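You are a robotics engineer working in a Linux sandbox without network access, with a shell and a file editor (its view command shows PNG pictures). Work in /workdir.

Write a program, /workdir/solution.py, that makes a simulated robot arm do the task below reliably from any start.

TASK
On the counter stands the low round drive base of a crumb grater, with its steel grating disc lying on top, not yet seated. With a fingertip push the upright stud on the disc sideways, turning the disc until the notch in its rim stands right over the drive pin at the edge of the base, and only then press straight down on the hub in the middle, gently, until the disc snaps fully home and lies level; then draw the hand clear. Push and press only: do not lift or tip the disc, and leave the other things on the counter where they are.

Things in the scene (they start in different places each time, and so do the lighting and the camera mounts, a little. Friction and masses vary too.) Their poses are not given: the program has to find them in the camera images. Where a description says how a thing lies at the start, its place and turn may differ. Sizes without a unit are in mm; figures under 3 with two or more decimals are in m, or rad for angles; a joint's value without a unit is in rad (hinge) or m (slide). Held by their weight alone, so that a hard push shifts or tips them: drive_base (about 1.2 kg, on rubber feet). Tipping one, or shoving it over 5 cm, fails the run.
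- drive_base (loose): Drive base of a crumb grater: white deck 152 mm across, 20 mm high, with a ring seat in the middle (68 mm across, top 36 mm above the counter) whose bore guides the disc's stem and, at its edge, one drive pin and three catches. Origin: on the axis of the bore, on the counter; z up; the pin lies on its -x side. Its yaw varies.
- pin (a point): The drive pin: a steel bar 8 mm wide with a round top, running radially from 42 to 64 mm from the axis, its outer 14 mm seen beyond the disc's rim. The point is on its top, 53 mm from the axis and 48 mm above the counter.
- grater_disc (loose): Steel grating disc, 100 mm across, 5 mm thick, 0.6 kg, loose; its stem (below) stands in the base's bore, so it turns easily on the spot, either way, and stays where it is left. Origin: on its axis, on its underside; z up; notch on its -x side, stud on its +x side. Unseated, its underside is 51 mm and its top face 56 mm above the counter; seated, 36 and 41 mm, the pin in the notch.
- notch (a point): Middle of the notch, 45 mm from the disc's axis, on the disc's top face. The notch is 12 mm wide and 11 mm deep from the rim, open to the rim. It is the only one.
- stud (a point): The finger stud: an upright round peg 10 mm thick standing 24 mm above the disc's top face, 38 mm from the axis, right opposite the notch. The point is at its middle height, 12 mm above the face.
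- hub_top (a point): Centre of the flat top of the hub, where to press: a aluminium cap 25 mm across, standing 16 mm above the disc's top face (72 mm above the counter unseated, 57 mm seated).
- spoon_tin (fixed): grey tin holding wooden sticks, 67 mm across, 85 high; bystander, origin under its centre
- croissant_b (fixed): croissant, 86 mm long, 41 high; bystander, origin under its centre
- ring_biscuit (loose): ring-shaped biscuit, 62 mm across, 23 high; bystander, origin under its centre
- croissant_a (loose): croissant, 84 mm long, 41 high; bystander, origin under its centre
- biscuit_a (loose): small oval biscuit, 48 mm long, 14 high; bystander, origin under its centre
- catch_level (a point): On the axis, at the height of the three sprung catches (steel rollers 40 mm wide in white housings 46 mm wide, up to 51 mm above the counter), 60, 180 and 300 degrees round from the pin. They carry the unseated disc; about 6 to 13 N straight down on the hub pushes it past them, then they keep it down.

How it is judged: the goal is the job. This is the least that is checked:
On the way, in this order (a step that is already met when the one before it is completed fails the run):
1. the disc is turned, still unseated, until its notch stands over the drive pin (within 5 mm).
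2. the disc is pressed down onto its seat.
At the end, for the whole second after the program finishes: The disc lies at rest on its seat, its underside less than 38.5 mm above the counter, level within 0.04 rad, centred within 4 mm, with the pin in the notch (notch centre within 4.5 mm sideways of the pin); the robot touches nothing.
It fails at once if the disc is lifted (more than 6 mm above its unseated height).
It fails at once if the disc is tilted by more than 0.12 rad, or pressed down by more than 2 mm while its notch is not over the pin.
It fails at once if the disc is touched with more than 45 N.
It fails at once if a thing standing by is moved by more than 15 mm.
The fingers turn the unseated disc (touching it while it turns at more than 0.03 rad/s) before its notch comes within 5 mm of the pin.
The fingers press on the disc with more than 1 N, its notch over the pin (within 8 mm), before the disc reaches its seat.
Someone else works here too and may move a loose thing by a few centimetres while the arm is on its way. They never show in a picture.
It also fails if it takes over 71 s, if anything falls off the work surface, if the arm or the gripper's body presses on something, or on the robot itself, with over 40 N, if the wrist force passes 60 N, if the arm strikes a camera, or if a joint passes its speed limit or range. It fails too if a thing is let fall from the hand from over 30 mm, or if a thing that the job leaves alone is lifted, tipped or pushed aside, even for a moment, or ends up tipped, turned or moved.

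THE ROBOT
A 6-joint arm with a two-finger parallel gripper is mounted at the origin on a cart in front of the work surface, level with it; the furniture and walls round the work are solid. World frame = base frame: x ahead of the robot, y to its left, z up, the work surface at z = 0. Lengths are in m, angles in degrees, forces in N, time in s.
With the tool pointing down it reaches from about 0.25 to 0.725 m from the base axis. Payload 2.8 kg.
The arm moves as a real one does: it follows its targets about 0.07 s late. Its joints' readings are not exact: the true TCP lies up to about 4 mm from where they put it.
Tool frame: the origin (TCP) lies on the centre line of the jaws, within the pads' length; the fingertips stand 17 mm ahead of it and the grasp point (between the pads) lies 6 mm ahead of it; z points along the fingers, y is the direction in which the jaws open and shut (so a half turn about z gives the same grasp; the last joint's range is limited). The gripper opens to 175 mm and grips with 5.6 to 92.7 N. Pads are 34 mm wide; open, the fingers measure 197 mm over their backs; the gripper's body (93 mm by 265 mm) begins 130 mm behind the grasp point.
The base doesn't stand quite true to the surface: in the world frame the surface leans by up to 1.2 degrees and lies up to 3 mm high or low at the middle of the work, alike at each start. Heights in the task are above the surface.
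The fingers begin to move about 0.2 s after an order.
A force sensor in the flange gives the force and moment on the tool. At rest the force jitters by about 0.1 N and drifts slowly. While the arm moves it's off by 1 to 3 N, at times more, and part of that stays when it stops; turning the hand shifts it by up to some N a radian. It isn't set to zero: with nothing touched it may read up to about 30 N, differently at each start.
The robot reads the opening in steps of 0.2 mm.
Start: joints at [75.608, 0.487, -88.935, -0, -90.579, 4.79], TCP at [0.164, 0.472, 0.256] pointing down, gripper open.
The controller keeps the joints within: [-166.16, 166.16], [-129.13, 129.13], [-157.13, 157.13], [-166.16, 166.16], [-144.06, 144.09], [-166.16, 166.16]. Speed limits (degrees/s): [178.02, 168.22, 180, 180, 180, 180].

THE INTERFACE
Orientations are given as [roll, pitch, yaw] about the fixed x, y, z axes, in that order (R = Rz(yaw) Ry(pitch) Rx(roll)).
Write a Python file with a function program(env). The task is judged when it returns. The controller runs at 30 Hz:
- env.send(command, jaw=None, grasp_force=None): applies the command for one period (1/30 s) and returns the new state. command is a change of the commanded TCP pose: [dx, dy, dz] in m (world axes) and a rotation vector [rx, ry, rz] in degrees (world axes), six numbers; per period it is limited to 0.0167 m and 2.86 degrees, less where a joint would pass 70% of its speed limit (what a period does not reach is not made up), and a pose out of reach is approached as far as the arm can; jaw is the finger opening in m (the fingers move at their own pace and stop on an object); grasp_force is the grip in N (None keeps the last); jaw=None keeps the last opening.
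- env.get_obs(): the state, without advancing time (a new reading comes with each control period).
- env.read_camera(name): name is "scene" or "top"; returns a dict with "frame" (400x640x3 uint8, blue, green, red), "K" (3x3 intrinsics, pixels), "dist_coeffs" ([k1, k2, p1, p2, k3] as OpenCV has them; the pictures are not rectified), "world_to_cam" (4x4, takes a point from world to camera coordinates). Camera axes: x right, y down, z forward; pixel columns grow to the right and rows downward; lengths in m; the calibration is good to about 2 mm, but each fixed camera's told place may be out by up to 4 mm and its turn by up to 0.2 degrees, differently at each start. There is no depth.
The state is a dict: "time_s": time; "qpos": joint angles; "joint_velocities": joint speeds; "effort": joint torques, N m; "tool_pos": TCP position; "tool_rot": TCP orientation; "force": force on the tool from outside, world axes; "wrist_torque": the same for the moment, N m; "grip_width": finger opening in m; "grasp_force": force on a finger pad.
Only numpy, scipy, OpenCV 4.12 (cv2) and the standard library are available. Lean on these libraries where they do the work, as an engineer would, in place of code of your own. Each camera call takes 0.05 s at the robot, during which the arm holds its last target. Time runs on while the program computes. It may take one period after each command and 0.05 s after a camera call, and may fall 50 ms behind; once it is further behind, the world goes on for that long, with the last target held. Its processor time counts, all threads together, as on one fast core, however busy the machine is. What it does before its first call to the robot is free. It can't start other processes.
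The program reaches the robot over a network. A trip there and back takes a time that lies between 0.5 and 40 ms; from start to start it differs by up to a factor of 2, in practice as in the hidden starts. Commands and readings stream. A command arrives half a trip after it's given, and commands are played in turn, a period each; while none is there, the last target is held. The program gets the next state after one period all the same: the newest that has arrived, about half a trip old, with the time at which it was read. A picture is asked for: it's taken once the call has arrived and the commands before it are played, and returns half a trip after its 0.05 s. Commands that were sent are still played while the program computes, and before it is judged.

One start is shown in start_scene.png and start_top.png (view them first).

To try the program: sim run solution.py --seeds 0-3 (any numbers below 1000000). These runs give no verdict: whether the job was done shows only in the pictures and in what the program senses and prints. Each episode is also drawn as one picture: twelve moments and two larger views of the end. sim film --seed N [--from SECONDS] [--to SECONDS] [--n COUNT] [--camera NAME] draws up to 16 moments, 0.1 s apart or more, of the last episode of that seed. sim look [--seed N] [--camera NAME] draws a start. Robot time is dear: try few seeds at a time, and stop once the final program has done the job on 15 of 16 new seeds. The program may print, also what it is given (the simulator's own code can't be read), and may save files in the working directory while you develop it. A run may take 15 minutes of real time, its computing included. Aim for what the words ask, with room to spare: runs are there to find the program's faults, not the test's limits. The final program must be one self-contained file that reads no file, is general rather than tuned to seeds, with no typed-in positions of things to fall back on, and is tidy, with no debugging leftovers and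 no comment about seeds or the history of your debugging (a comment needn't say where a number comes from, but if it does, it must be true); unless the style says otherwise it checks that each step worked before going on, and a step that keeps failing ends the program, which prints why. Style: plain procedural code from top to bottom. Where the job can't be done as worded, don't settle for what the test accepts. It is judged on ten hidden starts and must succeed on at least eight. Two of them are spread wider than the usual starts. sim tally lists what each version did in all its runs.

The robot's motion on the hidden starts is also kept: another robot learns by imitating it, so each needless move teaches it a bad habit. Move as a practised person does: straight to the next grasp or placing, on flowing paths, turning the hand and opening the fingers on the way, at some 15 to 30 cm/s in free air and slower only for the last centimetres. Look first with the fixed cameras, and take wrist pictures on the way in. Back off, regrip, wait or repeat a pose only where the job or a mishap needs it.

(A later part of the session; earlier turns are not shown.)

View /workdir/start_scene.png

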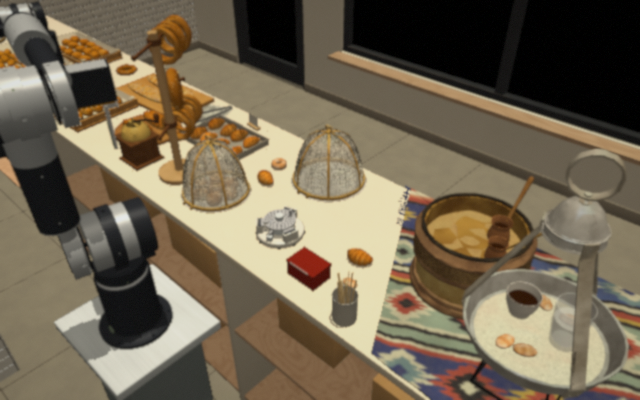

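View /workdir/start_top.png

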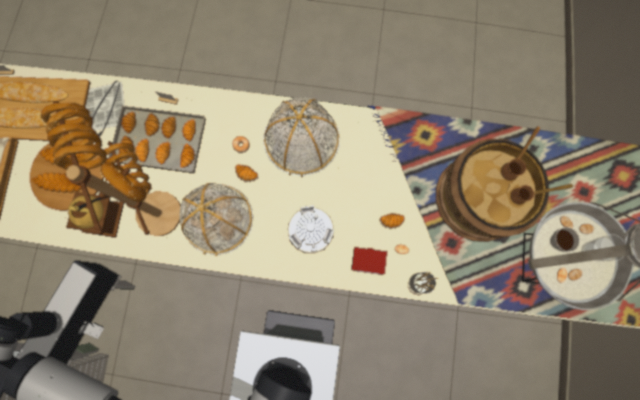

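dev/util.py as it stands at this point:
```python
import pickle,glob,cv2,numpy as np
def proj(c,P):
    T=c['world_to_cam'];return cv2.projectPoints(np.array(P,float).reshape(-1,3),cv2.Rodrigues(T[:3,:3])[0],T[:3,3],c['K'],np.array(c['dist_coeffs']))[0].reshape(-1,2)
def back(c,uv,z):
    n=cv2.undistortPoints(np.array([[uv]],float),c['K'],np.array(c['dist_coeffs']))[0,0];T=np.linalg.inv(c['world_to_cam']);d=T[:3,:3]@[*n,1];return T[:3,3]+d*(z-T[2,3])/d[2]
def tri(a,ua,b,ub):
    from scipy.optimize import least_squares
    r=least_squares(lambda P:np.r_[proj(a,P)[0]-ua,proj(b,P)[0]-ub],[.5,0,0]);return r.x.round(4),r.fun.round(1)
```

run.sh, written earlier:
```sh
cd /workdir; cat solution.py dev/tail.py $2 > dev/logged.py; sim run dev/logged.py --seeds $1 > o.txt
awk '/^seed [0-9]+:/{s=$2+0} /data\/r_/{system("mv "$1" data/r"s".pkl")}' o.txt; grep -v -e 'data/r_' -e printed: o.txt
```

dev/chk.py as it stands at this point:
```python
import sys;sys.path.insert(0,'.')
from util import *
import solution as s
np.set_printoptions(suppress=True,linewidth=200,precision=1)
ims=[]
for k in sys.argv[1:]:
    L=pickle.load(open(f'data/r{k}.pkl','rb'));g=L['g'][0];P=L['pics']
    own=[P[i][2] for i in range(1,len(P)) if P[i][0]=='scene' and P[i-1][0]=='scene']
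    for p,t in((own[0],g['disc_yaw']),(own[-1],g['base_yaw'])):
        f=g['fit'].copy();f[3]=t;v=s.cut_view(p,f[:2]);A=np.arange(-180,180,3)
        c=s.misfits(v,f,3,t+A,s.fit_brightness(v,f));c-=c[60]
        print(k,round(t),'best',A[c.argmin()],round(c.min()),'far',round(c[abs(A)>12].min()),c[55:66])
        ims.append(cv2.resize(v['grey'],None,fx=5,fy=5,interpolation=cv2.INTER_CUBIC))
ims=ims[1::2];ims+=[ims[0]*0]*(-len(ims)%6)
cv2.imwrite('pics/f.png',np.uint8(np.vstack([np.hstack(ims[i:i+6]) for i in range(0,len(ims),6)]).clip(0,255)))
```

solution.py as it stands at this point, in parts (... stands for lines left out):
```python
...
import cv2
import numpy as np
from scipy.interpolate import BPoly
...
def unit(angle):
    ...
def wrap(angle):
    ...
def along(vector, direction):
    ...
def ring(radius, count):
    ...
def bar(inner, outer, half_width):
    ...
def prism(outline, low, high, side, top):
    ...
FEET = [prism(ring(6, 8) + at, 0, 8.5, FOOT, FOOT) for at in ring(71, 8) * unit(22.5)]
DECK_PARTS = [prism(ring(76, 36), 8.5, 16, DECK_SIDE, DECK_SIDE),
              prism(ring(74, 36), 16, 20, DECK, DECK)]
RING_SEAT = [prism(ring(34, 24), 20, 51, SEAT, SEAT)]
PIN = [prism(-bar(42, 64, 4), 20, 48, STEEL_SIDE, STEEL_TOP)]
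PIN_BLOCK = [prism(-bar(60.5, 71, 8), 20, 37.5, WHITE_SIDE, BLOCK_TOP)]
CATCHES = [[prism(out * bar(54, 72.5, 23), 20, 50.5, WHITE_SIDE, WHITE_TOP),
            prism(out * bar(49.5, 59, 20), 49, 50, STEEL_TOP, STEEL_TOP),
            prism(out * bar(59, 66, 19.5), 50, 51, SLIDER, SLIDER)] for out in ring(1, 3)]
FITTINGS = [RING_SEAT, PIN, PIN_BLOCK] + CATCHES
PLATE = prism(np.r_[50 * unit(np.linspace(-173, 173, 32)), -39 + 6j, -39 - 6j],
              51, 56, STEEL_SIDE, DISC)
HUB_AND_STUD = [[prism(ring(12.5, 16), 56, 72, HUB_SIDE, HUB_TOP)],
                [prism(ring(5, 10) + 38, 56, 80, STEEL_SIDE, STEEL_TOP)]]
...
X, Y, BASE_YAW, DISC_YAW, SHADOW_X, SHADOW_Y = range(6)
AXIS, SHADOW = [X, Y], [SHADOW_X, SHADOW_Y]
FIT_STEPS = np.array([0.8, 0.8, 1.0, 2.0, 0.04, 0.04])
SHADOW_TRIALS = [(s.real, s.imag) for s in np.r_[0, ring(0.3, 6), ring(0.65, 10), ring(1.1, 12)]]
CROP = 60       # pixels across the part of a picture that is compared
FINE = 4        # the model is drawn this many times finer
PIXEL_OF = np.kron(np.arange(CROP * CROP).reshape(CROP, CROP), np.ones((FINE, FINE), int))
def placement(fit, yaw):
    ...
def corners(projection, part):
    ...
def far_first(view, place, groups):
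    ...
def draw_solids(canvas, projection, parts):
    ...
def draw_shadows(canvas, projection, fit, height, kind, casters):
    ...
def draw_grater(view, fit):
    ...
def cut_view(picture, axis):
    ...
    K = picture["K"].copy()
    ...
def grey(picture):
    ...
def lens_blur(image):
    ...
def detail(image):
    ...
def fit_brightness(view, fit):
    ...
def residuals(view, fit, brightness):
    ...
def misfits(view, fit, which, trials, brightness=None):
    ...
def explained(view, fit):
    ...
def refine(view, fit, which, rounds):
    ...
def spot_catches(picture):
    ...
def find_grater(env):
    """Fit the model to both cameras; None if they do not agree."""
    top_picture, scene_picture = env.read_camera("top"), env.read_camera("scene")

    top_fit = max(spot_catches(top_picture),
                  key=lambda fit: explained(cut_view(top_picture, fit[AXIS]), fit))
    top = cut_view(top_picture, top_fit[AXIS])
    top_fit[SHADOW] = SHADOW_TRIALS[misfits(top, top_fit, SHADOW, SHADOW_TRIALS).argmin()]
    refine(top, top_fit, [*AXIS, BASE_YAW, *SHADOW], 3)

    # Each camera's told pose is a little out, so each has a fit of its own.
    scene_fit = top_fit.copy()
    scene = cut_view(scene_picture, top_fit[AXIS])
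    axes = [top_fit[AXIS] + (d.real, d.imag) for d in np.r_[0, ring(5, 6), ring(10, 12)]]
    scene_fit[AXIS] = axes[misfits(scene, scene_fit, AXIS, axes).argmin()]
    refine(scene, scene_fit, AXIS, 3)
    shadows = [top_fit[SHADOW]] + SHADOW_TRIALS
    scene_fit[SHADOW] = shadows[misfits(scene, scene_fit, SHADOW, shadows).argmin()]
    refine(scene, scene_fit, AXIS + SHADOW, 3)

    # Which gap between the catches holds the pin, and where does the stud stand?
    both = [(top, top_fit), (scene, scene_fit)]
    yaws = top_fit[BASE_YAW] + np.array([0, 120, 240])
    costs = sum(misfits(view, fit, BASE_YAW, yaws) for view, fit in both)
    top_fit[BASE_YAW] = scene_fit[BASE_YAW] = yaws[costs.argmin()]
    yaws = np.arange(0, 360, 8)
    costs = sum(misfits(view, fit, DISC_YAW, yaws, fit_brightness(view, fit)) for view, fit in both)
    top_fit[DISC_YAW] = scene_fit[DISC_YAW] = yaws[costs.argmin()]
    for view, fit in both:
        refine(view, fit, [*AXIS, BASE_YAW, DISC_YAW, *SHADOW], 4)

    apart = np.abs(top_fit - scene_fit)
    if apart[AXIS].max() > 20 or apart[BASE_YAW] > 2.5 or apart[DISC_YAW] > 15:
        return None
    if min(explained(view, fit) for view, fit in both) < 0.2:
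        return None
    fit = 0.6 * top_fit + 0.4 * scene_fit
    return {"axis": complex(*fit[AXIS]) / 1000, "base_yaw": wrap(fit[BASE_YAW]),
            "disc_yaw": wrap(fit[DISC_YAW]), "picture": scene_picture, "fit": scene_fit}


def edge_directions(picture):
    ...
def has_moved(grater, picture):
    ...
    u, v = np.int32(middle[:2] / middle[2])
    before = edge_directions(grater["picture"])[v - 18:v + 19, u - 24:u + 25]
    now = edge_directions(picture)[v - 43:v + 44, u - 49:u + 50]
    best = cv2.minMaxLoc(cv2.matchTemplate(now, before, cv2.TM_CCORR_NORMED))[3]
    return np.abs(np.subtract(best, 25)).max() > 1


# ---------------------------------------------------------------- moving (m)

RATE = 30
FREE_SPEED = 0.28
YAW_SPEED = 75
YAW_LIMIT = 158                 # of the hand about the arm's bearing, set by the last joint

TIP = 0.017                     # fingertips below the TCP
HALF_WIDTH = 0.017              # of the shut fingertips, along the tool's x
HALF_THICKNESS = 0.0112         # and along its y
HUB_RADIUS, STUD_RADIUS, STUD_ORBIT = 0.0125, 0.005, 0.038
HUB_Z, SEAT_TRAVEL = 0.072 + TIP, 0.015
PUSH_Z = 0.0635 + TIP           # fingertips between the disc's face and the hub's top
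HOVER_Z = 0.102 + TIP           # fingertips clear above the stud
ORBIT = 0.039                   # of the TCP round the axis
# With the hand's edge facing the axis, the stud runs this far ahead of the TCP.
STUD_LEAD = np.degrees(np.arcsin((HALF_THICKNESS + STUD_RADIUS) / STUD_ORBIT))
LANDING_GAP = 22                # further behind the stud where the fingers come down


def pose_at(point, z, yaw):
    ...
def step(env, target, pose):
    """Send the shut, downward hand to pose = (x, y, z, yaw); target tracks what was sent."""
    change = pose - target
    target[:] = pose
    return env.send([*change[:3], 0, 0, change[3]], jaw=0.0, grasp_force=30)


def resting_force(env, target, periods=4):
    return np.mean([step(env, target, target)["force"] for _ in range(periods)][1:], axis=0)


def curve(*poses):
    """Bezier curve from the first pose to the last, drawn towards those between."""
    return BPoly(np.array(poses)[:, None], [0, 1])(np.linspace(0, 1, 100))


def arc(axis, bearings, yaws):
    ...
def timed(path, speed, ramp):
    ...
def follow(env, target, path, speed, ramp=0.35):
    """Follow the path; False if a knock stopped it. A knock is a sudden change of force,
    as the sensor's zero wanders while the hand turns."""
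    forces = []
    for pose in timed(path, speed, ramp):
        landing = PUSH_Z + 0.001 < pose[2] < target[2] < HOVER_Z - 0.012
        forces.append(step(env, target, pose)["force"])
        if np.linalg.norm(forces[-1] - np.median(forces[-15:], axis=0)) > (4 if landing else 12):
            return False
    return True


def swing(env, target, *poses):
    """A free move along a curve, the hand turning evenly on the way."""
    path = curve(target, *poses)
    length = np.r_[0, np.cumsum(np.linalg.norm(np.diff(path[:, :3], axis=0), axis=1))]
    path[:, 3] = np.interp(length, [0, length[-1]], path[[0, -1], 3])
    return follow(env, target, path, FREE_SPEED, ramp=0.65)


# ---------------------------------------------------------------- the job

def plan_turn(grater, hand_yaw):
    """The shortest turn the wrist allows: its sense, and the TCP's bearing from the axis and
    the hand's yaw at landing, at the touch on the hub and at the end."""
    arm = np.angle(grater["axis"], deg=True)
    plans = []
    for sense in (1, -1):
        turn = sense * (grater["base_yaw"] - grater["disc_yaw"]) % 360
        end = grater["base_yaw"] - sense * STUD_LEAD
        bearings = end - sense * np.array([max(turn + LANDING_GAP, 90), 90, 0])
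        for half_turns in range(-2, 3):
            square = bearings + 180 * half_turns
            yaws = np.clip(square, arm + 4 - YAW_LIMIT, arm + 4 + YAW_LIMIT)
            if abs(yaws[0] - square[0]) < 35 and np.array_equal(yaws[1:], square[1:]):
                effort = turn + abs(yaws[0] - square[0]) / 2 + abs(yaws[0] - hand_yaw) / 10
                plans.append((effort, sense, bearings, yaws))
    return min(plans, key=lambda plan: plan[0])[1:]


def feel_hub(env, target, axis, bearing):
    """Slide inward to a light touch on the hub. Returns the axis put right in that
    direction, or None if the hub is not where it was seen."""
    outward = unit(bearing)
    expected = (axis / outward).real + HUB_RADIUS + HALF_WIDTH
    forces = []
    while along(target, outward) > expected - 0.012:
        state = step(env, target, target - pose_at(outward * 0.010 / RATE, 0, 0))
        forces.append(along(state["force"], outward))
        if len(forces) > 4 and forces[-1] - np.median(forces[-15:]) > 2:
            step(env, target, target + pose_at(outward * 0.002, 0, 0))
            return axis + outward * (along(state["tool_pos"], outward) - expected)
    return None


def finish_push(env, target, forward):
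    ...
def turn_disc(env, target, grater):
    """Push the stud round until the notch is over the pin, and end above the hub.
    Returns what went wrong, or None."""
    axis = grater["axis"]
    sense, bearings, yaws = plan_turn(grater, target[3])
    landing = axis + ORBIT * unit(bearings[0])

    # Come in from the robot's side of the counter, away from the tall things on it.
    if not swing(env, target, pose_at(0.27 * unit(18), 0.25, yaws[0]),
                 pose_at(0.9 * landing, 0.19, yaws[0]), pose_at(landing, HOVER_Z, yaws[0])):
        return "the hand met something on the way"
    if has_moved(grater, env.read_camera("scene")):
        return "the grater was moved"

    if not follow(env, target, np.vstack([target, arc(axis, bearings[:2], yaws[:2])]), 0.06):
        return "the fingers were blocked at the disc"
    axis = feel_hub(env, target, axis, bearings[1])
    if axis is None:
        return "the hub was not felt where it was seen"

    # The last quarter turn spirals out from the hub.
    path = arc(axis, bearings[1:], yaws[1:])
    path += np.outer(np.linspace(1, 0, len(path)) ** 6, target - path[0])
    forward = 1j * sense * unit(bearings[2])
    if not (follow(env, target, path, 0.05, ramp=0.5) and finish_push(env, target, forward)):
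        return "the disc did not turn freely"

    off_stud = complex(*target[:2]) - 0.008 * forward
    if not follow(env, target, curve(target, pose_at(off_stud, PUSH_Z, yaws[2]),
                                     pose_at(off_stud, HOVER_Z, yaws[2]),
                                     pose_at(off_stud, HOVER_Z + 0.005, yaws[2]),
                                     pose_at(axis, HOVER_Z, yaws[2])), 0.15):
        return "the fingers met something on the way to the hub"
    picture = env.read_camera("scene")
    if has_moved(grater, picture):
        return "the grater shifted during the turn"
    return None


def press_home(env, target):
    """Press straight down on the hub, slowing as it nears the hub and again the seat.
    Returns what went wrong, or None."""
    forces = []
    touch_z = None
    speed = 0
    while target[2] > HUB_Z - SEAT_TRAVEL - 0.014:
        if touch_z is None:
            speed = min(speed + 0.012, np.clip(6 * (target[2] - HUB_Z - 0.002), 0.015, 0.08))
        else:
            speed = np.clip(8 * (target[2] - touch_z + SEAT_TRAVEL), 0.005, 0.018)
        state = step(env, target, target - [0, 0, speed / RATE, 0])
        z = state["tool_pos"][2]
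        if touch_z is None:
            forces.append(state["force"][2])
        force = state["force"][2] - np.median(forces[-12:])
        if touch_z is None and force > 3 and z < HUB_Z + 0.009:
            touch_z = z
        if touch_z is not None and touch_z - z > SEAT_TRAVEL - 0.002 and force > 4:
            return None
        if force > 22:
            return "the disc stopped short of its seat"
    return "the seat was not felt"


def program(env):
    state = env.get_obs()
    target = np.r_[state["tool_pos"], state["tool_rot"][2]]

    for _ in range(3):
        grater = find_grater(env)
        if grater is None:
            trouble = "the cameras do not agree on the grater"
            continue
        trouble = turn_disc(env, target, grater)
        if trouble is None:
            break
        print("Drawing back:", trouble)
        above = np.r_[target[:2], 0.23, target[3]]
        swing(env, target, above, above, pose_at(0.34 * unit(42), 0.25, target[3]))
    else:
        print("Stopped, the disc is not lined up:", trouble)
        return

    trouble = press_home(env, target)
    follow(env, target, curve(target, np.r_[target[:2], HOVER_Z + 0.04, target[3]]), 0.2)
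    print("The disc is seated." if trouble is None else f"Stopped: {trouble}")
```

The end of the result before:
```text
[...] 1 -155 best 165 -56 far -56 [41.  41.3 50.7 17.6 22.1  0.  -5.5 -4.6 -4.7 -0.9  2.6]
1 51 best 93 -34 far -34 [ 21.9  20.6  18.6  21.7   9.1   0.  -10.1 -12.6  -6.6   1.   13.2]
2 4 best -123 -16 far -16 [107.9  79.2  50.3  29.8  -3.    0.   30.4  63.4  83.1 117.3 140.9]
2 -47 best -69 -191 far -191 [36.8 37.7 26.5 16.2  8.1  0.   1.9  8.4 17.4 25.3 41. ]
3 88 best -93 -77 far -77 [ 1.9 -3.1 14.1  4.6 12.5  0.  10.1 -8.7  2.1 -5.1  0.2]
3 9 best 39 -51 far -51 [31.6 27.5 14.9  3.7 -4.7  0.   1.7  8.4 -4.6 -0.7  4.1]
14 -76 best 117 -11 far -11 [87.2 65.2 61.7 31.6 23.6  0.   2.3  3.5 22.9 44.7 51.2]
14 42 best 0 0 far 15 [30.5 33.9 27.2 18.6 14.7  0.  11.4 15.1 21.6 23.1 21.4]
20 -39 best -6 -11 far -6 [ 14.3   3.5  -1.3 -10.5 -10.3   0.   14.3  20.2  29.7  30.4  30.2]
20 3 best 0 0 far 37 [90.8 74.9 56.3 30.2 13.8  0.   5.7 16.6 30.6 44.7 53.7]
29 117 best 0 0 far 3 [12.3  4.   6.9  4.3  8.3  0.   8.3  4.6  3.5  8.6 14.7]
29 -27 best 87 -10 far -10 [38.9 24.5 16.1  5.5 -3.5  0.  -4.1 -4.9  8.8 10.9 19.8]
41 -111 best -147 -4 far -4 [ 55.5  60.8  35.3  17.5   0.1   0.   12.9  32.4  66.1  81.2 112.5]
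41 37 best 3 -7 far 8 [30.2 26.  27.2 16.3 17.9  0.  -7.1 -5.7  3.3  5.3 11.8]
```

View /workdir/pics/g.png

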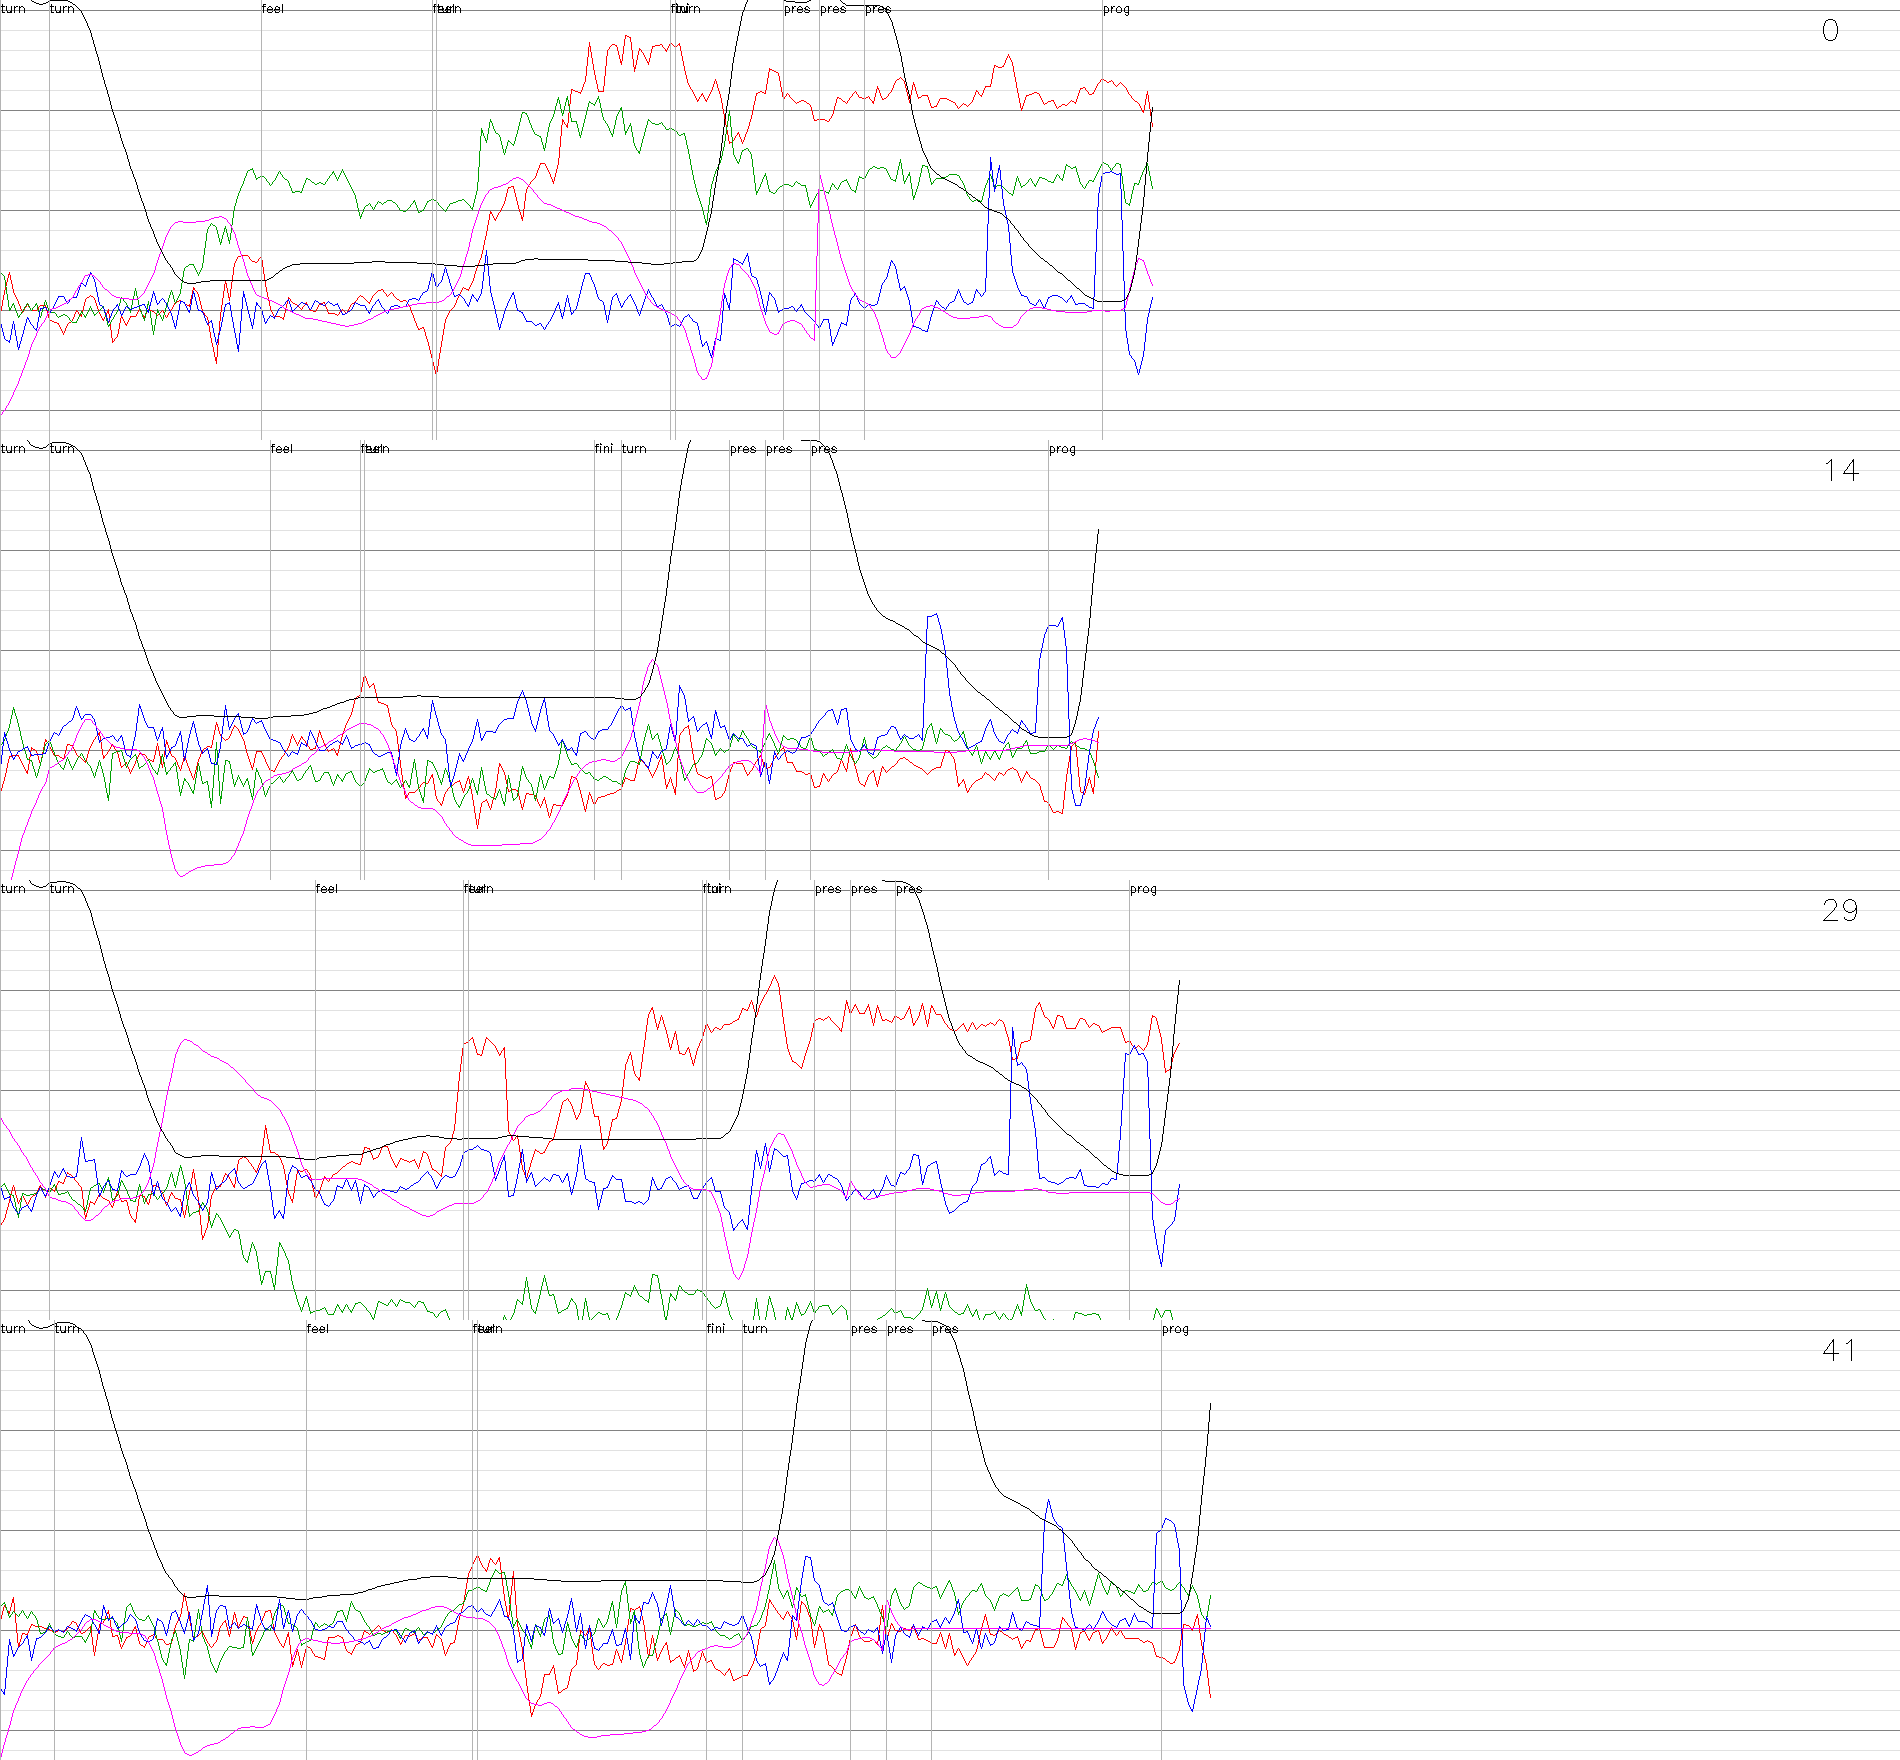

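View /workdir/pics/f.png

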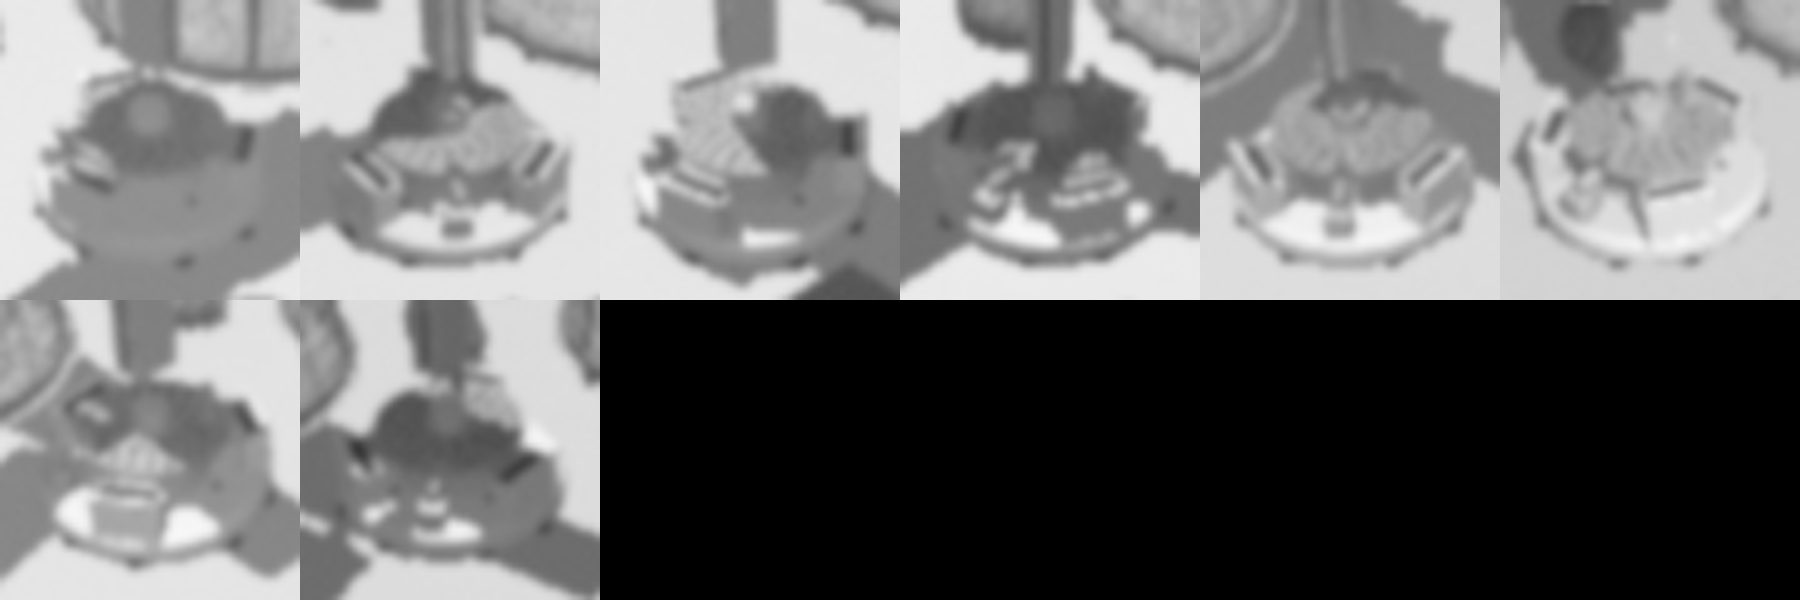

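```bash
cd /workdir; cat > dev/an.py <<'E'
import sys;sys.path.insert(0,'.')
from util import *
import solution as s
from scipy.spatial.transform import Rotation as Ro
np.set_printoptions(suppress=True,linewidth=220,precision=2)
for k in sys.argv[1:]:
    D=pickle.load(open(f'data/r{k}.pkl','rb'));L=D['log'];g=D['g'][-2]
    P=np.array([l[2]['tool_pos'] for l in L]);F=np.array([l[2]['force'] for l in L]);Z=Ro.from_euler('xyz',[l[2]['tool_rot'] for l in L],degrees=True).apply([0,0,1])
    i=[j for j,l in enumerate(L) if l[0][:4]=='feel'][-1]
    sense=np.sign(s.wrap(g['base_yaw']-g['disc_yaw']));fw=1j*sense*s.unit(g['base_yaw']-sense*s.STUD_LEAD)
    c=lambda A:(A[:,0]+1j*A[:,1])/fw
    p=(c(P)-g['axis']/fw)*1000;f=-c(F).real
    print('seed',k,'sense',sense,'fw',round(np.angle(fw,deg=True)),'lateral',p[i].imag.round(1),'z',P[i,2].round(4))
    print('  pos',p.real[i-11:i+6]+29.5);print('  frc',f[i-11:i+6]-np.median(f[i-18:i-6]))
    j=next(j for j in range(i,len(L)) if P[j,2]>.098);print('  end',p.real[j-26:j:2],'max',p.real[i:j].max().round(2),'yaw err',(s.wrap(2*(L[j-12][2]['tool_rot'][2]-np.angle(fw,deg=True)+90))/2).round(2),'tilt',np.degrees(c(Z).real[[i,j-12]]))
    pics=[q[2] for q in D['pics']][-2:];g2=D['g'][-1];out=[]
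    for pic in pics:
        best=None
        f0=g2['fit'].copy()
        if pic is pics[0]:a=(g2['axis']*1000-.4*complex(*f0[:2]))/.6;f0[:2]=a.real,a.imag
        v=s.cut_view(pic,f0[:2]);s.refine(v,f0,list(range(6)),10);out.append(sense*s.wrap(f0[3]-g['base_yaw']))
    pr=[j for j,l in enumerate(L) if l[0][:4]=='pres' and P[j,2]<.095];t=next(j for j in pr if F[j,2]-F[j-4,2]>3)
    print('  overshoot top,scene',np.array(out),'hub z',P[t,2].round(4),'travel',(P[t,2]-P[pr[-1],2]).round(4))
E
python3 dev/an.py 0 1 2 3 14 20 29 41
```

```text
seed 0 sense 1.0 fw 9 lateral 0.4 z 0.0809
  pos [-0.56 -0.27  0.03  0.34  0.67  0.98  1.26  1.4   1.52  1.67  1.93  2.12  2.1   2.04  1.82  1.63  1.47]
  frc [-0.38 -0.05 -0.23  0.06  0.2   0.16  0.4   1.09  1.63  1.53  2.17  3.13  3.94  2.34  1.16  0.71  0.54]
  end [-9.66 -6.63 -3.74 -1.19  0.62  1.55  1.9   2.08  2.19  2.08  1.52 -0.19 -2.87] max 2.19 yaw err 0.1 tilt [-0.1  -0.01]
  overshoot top,scene [ 2.47 -0.58] hub z 0.0891 travel 0.0138
seed 1 sense -1.0 fw -14 lateral -1.8 z 0.081
  pos [1.72 2.   2.29 2.59 2.88 3.17 3.48 3.77 4.05 4.23 4.37 4.5  4.64 4.77 4.79 4.8  4.81]
  frc [ 0.    0.38 -0.05  0.07  0.05 -0.05 -0.35 -0.44  0.01  0.8   1.51  1.72  3.04  3.44  4.19  4.03  3.97]
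  end [-4.55 -1.88  0.67  2.61  3.69  4.12  4.2   4.2   4.2   4.2   4.02  2.13 -0.84] max 4.21 yaw err 0.02 tilt [-0.06 -0.05]
  overshoot top,scene [1.12 1.2 ] hub z 0.0896 travel 0.0142
seed 2 sense -1.0 fw -112 lateral -1.9 z 0.0811
  pos [-0.57 -0.27  0.03  0.33  0.63  0.93  1.23  1.53  1.83  2.12  2.38  2.6   2.77  2.9   2.96  2.96  2.97]
  frc [-0.09  0.15  0.03  0.36  0.1  -0.09 -0.31  0.15  0.1   0.17  0.47  2.73  4.07  4.56  4.67  4.46  4.43]
  end [-7.55 -4.78 -2.31 -0.29  1.1   1.73  1.83  1.96  2.11  2.21  2.32  1.26 -0.91] max 2.33 yaw err 0.02 tilt [-0.02 -0.07]
  overshoot top,scene [-0.41 -0.63] hub z 0.0892 travel 0.014
seed 3 sense -1.0 fw -55 lateral 0.7 z 0.0811
  pos [-5.29 -4.8  -4.32 -3.84 -3.37 -2.92 -2.49 -2.06 -1.68 -1.39 -1.16 -0.96 -0.93 -0.93 -0.93 -0.93 -0.93]
  frc [ 0.22  0.45  0.07 -0.41 -0.41  0.14  0.9   0.58 -0.01  1.91  4.16  6.07  6.66  6.28  6.52  6.15  6.73]
  end [-3.99 -2.44 -1.71 -1.52 -1.52 -1.52 -1.49 -1.36 -1.22 -1.2  -1.41 -2.69 -4.72] max -1.19 yaw err 0.02 tilt [ 0.01 -0.03]
  overshoot top,scene [0.73 0.76] hub z 0.0896 travel 0.0139
seed 14 sense 1.0 fw 106 lateral -1.3 z 0.0819
  pos [-7.64 -7.16 -6.7  -6.23 -5.79 -5.37 -4.97 -4.6  -4.26 -3.92 -3.62 -3.37 -3.36 -3.36 -3.36 -3.35 -3.36]
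  frc [-0.14 -0.1   0.82  0.1  -0.25 -0.07 -0.46  0.58  1.17  1.61  2.44  2.61  3.63  2.94  3.19  2.22  2.16]
  end [-10.05  -7.51  -5.69  -4.68  -4.27  -4.14  -4.03  -3.84  -3.54  -3.46  -3.46  -4.34  -6.3 ] max -3.46 yaw err -0.06 tilt [-0.03 -0.01]
  overshoot top,scene [3.89 2.1 ] hub z 0.0899 travel 0.014
seed 20 sense 1.0 fw 68 lateral -0.0 z 0.0811
  pos [3.32 3.65 3.99 4.34 4.66 4.93 5.24 5.53 5.79 6.06 6.25 6.37 6.38 6.37 6.39 6.39 6.38]
  frc [-0.29  0.08 -0.08 -0.35 -0.64 -0.07 -0.11  0.47  1.09  1.75  2.43  2.98  3.52  3.9   3.03  3.04  3.02]
  end [1.79 3.7  4.79 5.27 5.45 5.6  5.8  6.11 6.42 6.48 6.25 5.2  3.21] max 6.51 yaw err -0.02 tilt [-0.03 -0.04]
  overshoot top,scene [2.08 1.51] hub z 0.0896 travel 0.0138
seed 29 sense -1.0 fw -92 lateral 0.7 z 0.0817
  pos [-3.28 -2.97 -2.67 -2.33 -1.97 -1.58 -1.2  -0.82 -0.49 -0.16  0.09  0.28  0.31  0.32  0.33  0.32  0.32]
  frc [-0.02 -0.45  0.36  0.23 -0.52 -0.61 -0.88  0.57  0.85  1.5   4.16  5.71  5.88  6.06  5.21  5.11  5.96]
  end [-12.23  -9.1   -6.07  -3.45  -1.49  -0.36   0.07   0.06  -0.02  -0.1   -0.11  -0.98  -3.  ] max 0.08 yaw err 0.1 tilt [-0.04 -0.01]
  overshoot top,scene [-0.68  1.11] hub z 0.0901 travel 0.0139
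seed 41 sense 1.0 fw 102 lateral -0.6 z 0.0817
  pos [-0.98 -0.65 -0.31  0.01  0.37  0.71  1.07  1.39  1.72  2.01  2.22  2.28  2.27  2.29  2.28  2.28  2.29]
  frc [-0.   -0.05 -0.52  0.1  -0.14 -0.92 -0.34 -0.28  0.98  1.61  3.12  3.55  4.11  3.64  3.25  3.89  3.58]
  end [-2.04 -0.21  0.81  1.23  1.38  1.47  1.65  1.97  2.29  2.37  2.38  1.82 -0.06] max 2.38 yaw err -0.02 tilt [-0.04 -0.05]
  overshoot top,scene [0.93 1.68] hub z 0.0904 travel 0.014
```

```bash
cd /workdir; python3 - <<'E'
s=open('solution.py').read()
def rep(a,b):
    global s
    assert s.count(a)==1,a;s=s.replace(a,b)
rep("ORBIT = 0.039 ","ORBIT = 0.040 ")
rep("HUB_RADIUS, STUD_RADIUS, STUD_ORBIT =","GIVE = 0.0006                   # how far the hub yields before a touch is felt\nHUB_RADIUS, STUD_RADIUS, STUD_ORBIT =")
rep("+ HUB_RADIUS + HALF_WIDTH\n","+ HUB_RADIUS + HALF_WIDTH - GIVE\n")
rep("SEAT_TRAVEL - 0.002 and","SEAT_TRAVEL - 0.0025 and")
rep("apart[DISC_YAW] > 15","apart[DISC_YAW] > 20")
rep("0.6 * top_fit + 0.4 * scene_fit","(top_fit + scene_fit) / 2")
a=s.index('def resting_force');b=s.index('def curve(');s=s[:a]+s[b:]
rep('''

# ---------------------------------------------------------------- moving''','''

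def stud_is_astray(grater, picture):
    """Whether the scene camera plainly shows the stud beside its goal. The hand's shadow
    leaves little contrast, so this finds only gross errors."""
    fit = grater["fit"].copy()
    fit[DISC_YAW] = grater["base_yaw"]
    view = cut_view(picture, fit[AXIS])
    offsets = np.arange(-18, 19, 3)
    costs = misfits(view, fit, DISC_YAW, fit[DISC_YAW] + offsets, fit_brightness(view, fit))
    return costs.min() < costs[np.abs(offsets) <= 3].min() - 25


# ---------------------------------------------------------------- moving''')
rep("YAW_LIMIT = 158                 # of the hand about the arm's bearing, set by the last joint","YAW_RANGE = np.array([-154, 162])   # of the hand about the arm's bearing, within the last joint's")
rep("np.clip(square, arm + 4 - YAW_LIMIT, arm + 4 + YAW_LIMIT)","np.clip(square, *(arm + YAW_RANGE))")
rep('''

# ---------------------------------------------------------------- the job
''','''

# ---------------------------------------------------------------- the job

def approach(env, target, grater, point, yaw):
    """Come to hover over a point of the grater from the robot's side, clear of the tall things
    on the counter, and see that it is still there. Returns what went wrong, or None."""
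    if not swing(env, target, pose_at(0.27 * unit(18), 0.25, yaw),
                 pose_at(0.9 * point, 0.19, yaw), pose_at(point, HOVER_Z, yaw)):
        return "the hand met something on the way"
    if has_moved(grater, env.read_camera("scene")):
        return "the grater was moved"
    return None


def draw_back(env, target):
    """Rise and swing part of the way home, out of both cameras' sight of the grater."""
    above = np.r_[target[:2], 0.23, target[3]]
    swing(env, target, above, above, pose_at(0.34 * unit(42), 0.25, np.clip(target[3], -100, 160)))

''')
a=s.index('    landing = axis + ORBIT');b=s.index('    if not follow(env, target, np.vstack')
s=s[:a]+'''    trouble = approach(env, target, grater, axis + ORBIT * unit(bearings[0]), yaws[0])
    if trouble:
        return trouble

'''+s[b:]
rep('''        return "the grater shifted during the turn"
''','''        return "the grater shifted during the turn"
    if stud_is_astray(grater, picture):
        return "the stud did not end opposite the pin"
''')
rep('''        trouble = turn_disc(env, target, grater)
''','''        if abs(wrap(grater["disc_yaw"] - grater["base_yaw"])) > LINED_UP:
            trouble = turn_disc(env, target, grater)
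        else:
            trouble = approach(env, target, grater, grater["axis"], min(target[3], 140))
''')
rep('''        above = np.r_[target[:2], 0.23, target[3]]
        swing(env, target, above, above, pose_at(0.34 * unit(42), 0.25, target[3]))
''','''        draw_back(env, target)
''')
rep("come down\n\n","come down\nLINED_UP = 2                    # the notch clears the pin within this angle\n\n")
open('solution.py','w').write(s)
E
cat > dev/fake.py <<'E'

_rc=_E.read_camera
def _shifted(s,n):
    p=_rc(s,n)
    if len(_L['log'])==0:
        H=p['K']@p['world_to_cam'][:3]@np.array([[1,0,0],[0,1,0],[0,0,.04],[0,0,1]])
        p['frame']=cv2.warpPerspective(p['frame'],H@np.array([[1,0,-.02],[0,1,-.022],[0,0,1]])@np.linalg.inv(H),(640,400),flags=cv2.INTER_CUBIC)
    return p
_E.read_camera=_shifted
E
bash dev/run.sh 45 dev/fake.py; bash dev/run.sh 11,23,24,37,38,48 dev/nopress.py
cat > dev/marg.py <<'E'
import sys;sys.path.insert(0,'.')
from util import *
import solution as s,itertools
for k in sys.argv[1:]:
    D=pickle.load(open(f'data/r{k}.pkl','rb'));L=D['log'];a=b=c=0
    for tag,G in itertools.groupby(L,lambda l:l[0]):
        G=list(G);F=[l[2]['force'] for l in G]
        if tag[:4]=='feel' and len(G)>12:
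            o=G[0][1][:3]-G[-1][1][:3];f=np.array(F)@o/np.linalg.norm(o);c=max(f[i]-np.median(f[max(0,i-14):i+1]) for i in range(4,len(f)-6))
        if tag[:4] in('pres','feel','prog'):continue
        for i in range(1,len(G)):
            d=np.linalg.norm(F[i]-np.median(F[max(0,i-14):i+1],0))
            if s.PUSH_Z+.001<G[i][1][2]<G[i-1][1][2]<s.HOVER_Z-.012:a=max(a,d)
            else:b=max(b,d)
    T=np.array([l[1] for l in L]);w=((.364+.411j)-T[:,0]-1j*T[:,1])/s.unit(T[:,3])
    print(k,'landing %.1f/4 free %.1f/12 probe %.1f/2'%(a,b,c),'j6',max(abs(l[2]['qpos'][5]) for l in L).round(),'stand gap',np.hypot((abs(w.real)-.047).clip(0),(abs(w.imag)-.133).clip(0)).min().round(3))
E
python3 dev/marg.py 0 3 14 20 29 41 45 11 23 24 37 38 48; python3 dev/an.py 11 23 24 37 38 48 | grep -E "seed|over"
```

```text
seed 45: ran (18.8 s, 0.97 s of it while the program computed)
  peaks (forces smoothed over 0.04 s; joint_speed as a share of its limit): {'wrist_N': 5.76, 'joint_speed': 0.44}
    found (0.4823+0.0094j) 35.6 -115.8
    Drawing back: the grater was moved
    found (0.5021+0.0311j) 35.5 -116.3
    The disc is seated.
seed 45 drawn, picture: /workdir/pics/film_23_45.png
1 run
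seed 11: ran (17.59 s, 1.01 s of it while the program computed)
  peaks (forces smoothed over 0.04 s; joint_speed as a share of its limit): {'wrist_N': 5.27, 'joint_speed': 0.4}
    found (0.5808-0.0392j) -54.1 18.4
    found (0.5809-0.0391j) -54.1 -54.6
    MEASURED notch error -0.51 base moved (0.1+0.1j)
    The disc is seated.
seed 23: ran (17.65 s, 1.23 s of it while the program computed)
  peaks (forces smoothed over 0.04 s; joint_speed as a share of its limit): {'wrist_N': 7.08, 'joint_speed': 0.41}
    found (0.5092-0.026j) -45.0 53.9
    found (0.5092-0.0261j) -44.9 -45.3
    MEASURED notch error -0.41 base moved (-0.1-0.1j)
    The disc is seated.
seed 24: ran (18.87 s, 1.09 s of it while the program computed)
  peaks (forces smoothed over 0.04 s; joint_speed as a share of its limit): {'wrist_N': 6.79, 'joint_speed': 0.42}
    found (0.5967-0.0758j) 1.2 61.2
    found (0.5968-0.0758j) 1.1 1.8
    MEASURED notch error 0.72 base moved (0.1+0j)
    The disc is seated.
seed 37: ran (17.28 s, 1.23 s of it while the program computed)
  peaks (forces smoothed over 0.04 s; joint_speed as a share of its limit): {'wrist_N': 5.28, 'joint_speed': 0.42}
    found (0.5671+0.0643j) 23.3 78.0
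    found (0.5672+0.0641j) 23.3 24.5
    MEASURED notch error 1.26 base moved (0.1-0.2j)
    The disc is seated.
seed 38: ran (21.33 s, 0.92 s of it while the program computed)
  peaks (forces smoothed over 0.04 s; joint_speed as a share of its limit): {'wrist_N': 6.66, 'joint_speed': 0.44}
    found (0.6207-0.1242j) 15.5 -167.3
    found (0.6207-0.1242j) 15.6 15.8
    MEASURED notch error 0.25 base moved (-0-0j)
    Stopped: the seat was not felt
seed 48: ran (20.2 s, 1.3 s of it while the program computed)
  peaks (forces smoothed over 0.04 s; joint_speed as a share of its limit): {'wrist_N': 7.35, 'joint_speed': 0.45}
    found (0.5377+0.0128j) 22.2 -148.8
    found (0.5377+0.0128j) 22.2 22.8
    MEASURED notch error 0.51 base moved -0j
    Stopped: the seat was not felt
seed 11 drawn, picture: /workdir/pics/film_29_11.png
seed 23 drawn, picture: /workdir/pics/film_29_23.png
seed 24 drawn, picture: /workdir/pics/film_29_24.png
seed 37 drawn, picture: /workdir/pics/film_29_37.png
seed 38 drawn, picture: /workdir/pics/film_29_38.png
seed 48 drawn, picture: /workdir/pics/film_29_48.png
6 run
0 landing 1.5/4 free 5.6/12 probe 0.4/2 j6 103.0 stand gap 0.047
3 landing 1.1/4 free 7.5/12 probe 0.6/2 j6 129.0 stand gap 0.034
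14 landing 2.0/4 free 4.6/12 probe 1.2/2 j6 130.0 stand gap 0.053
20 landing 1.8/4 free 4.4/12 probe 1.0/2 j6 153.0 stand gap 0.041
29 landing 1.3/4 free 7.8/12 probe 1.1/2 j6 151.0 stand gap 0.033
41 landing 1.4/4 free 8.0/12 probe 0.8/2 j6 158.0 stand gap 0.053
45 landing 1.7/4 free 6.2/12 probe 0.5/2 j6 158.0 stand gap 0.054
11 landing 1.5/4 free 4.7/12 probe 0.2/2 j6 78.0 stand gap 0.04
23 landing 1.9/4 free 9.9/12 probe 0.8/2 j6 95.0 stand gap 0.038
24 landing 1.5/4 free 4.2/12 probe 0.5/2 j6 118.0 stand gap 0.036
37 landing 2.1/4 free 5.2/12 probe 0.7/2 j6 125.0 stand gap 0.033
38 landing 1.7/4 free 9.0/12 probe 0.6/2 j6 166.0 stand gap 0.041
48 landing 1.7/4 free 9.1/12 probe 0.4/2 j6 166.0 stand gap 0.039
seed 11 sense -1.0 fw -119 lateral 0.6 z 0.0814
  overshoot top,scene [-1.44  1.12] hub z 0.0895 travel 0.014
seed 23 sense -1.0 fw -110 lateral 0.1 z 0.0814
  overshoot top,scene [-1.28  1.23] hub z 0.0891 travel 0.0138
seed 24 sense -1.0 fw -64 lateral 0.2 z 0.0811
  overshoot top,scene [-0.25 -1.09] hub z 0.0889 travel 0.0139
seed 37 sense -1.0 fw -41 lateral 0.4 z 0.081
  overshoot top,scene [-2.37 -0.47] hub z 0.0904 travel 0.0139
seed 38 sense -1.0 fw -49 lateral 0.2 z 0.0811
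Traceback (most recent call last):
  File "/workdir/dev/an.py", line 22, in <module>
    pr=[j for j,l in enumerate(L) if l[0][:4]=='pres' and P[j,2]<.095];t=next(j for j in pr if F[j,2]-F[j-4,2]>3)
                                                                         ~~~~^^^^^^^^^^^^^^^^^^^^^^^^^^^^^^^^^^^^
StopIteration
```

```bash
cd /workdir; python3 - <<'E'
s=open('solution.py').read()
def rep(a,b):
    global s
    assert s.count(a)==1,a;s=s.replace(a,b)
rep("np.median(forces[-15:], axis=0)) > (4 if landing else 12)","np.median(forces[-12:], axis=0)) > (4 if landing else 16)")
rep("if len(forces) > 4 and forces[-1] - np.median(forces[-15:]) > 2:","if len(forces) > 4 and min(forces[-2:]) - np.median(forces[-18:]) > 1.8:")
rep("GIVE = 0.0006 ","GIVE = 0.0007 ")
rep('''        return "the grater was moved"
''','''        return "the grater was moved"
    if np.linalg.norm(env.get_obs()["tool_pos"] - target[:3]) > 0.008:
        return "the arm did not reach the grater"
''')
open('solution.py','w').write(s)
import pickle,numpy as np,solution as s
for k in(38,48):
    L=pickle.load(open(f'data/r{k}.pkl','rb'))['log'];l=next(l for l in L if abs(l[2]['qpos'][5])>163);print(k,'limit first reached in',l[0],l[1].round(2))
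rng=np.random.default_rng(0)
class E:
    def send(e,c,**k):T.append(t.copy());return dict(force=np.zeros(3))
    def read_camera(e,n):pass
s.has_moved=lambda*a:True
W=[]
for i in range(600):
    g=dict(axis=complex(rng.uniform(.44,.66),rng.uniform(-.17,.11)),base_yaw=rng.uniform(-180,180),disc_yaw=rng.uniform(-180,180))
    t=np.array([.164,.472,.255,70.8]);T=[]
    for _ in range(2):
        se,b,y=s.plan_turn(g,t[3]);s.approach(E(),t,g,g['axis']+.04*s.unit(b[0]),y[0]);s.draw_back(E(),t)
    T=np.array(T);j=lambda T:np.degrees(np.arctan2(T[:,1],T[:,0])+np.arcsin(.042/np.hypot(T[:,0],T[:,1])))-T[:,3]
    W.append([abs(j(T)).max(),abs(j(s.arc(g['axis'],b[1:],y[1:]))).max(),abs(np.diff(j(T))).max()*30,-np.hypot(T[:,0],T[:,1]).min(),abs(b[0]-b[2])-22])
print('j6 swing, j6 arc, j6 speed, -min radius, longest turn',np.max(W,0).round(2))
E
```

```text
38 limit first reached in pres559 [   0.35    0.14    0.24 -139.31]
48 limit first reached in pres559 [   0.33    0.17    0.24 -132.56]
j6 swing, j6 arc, j6 speed, -min radius, longest turn [159.1  159.48 102.03  -0.29 205.81]
```

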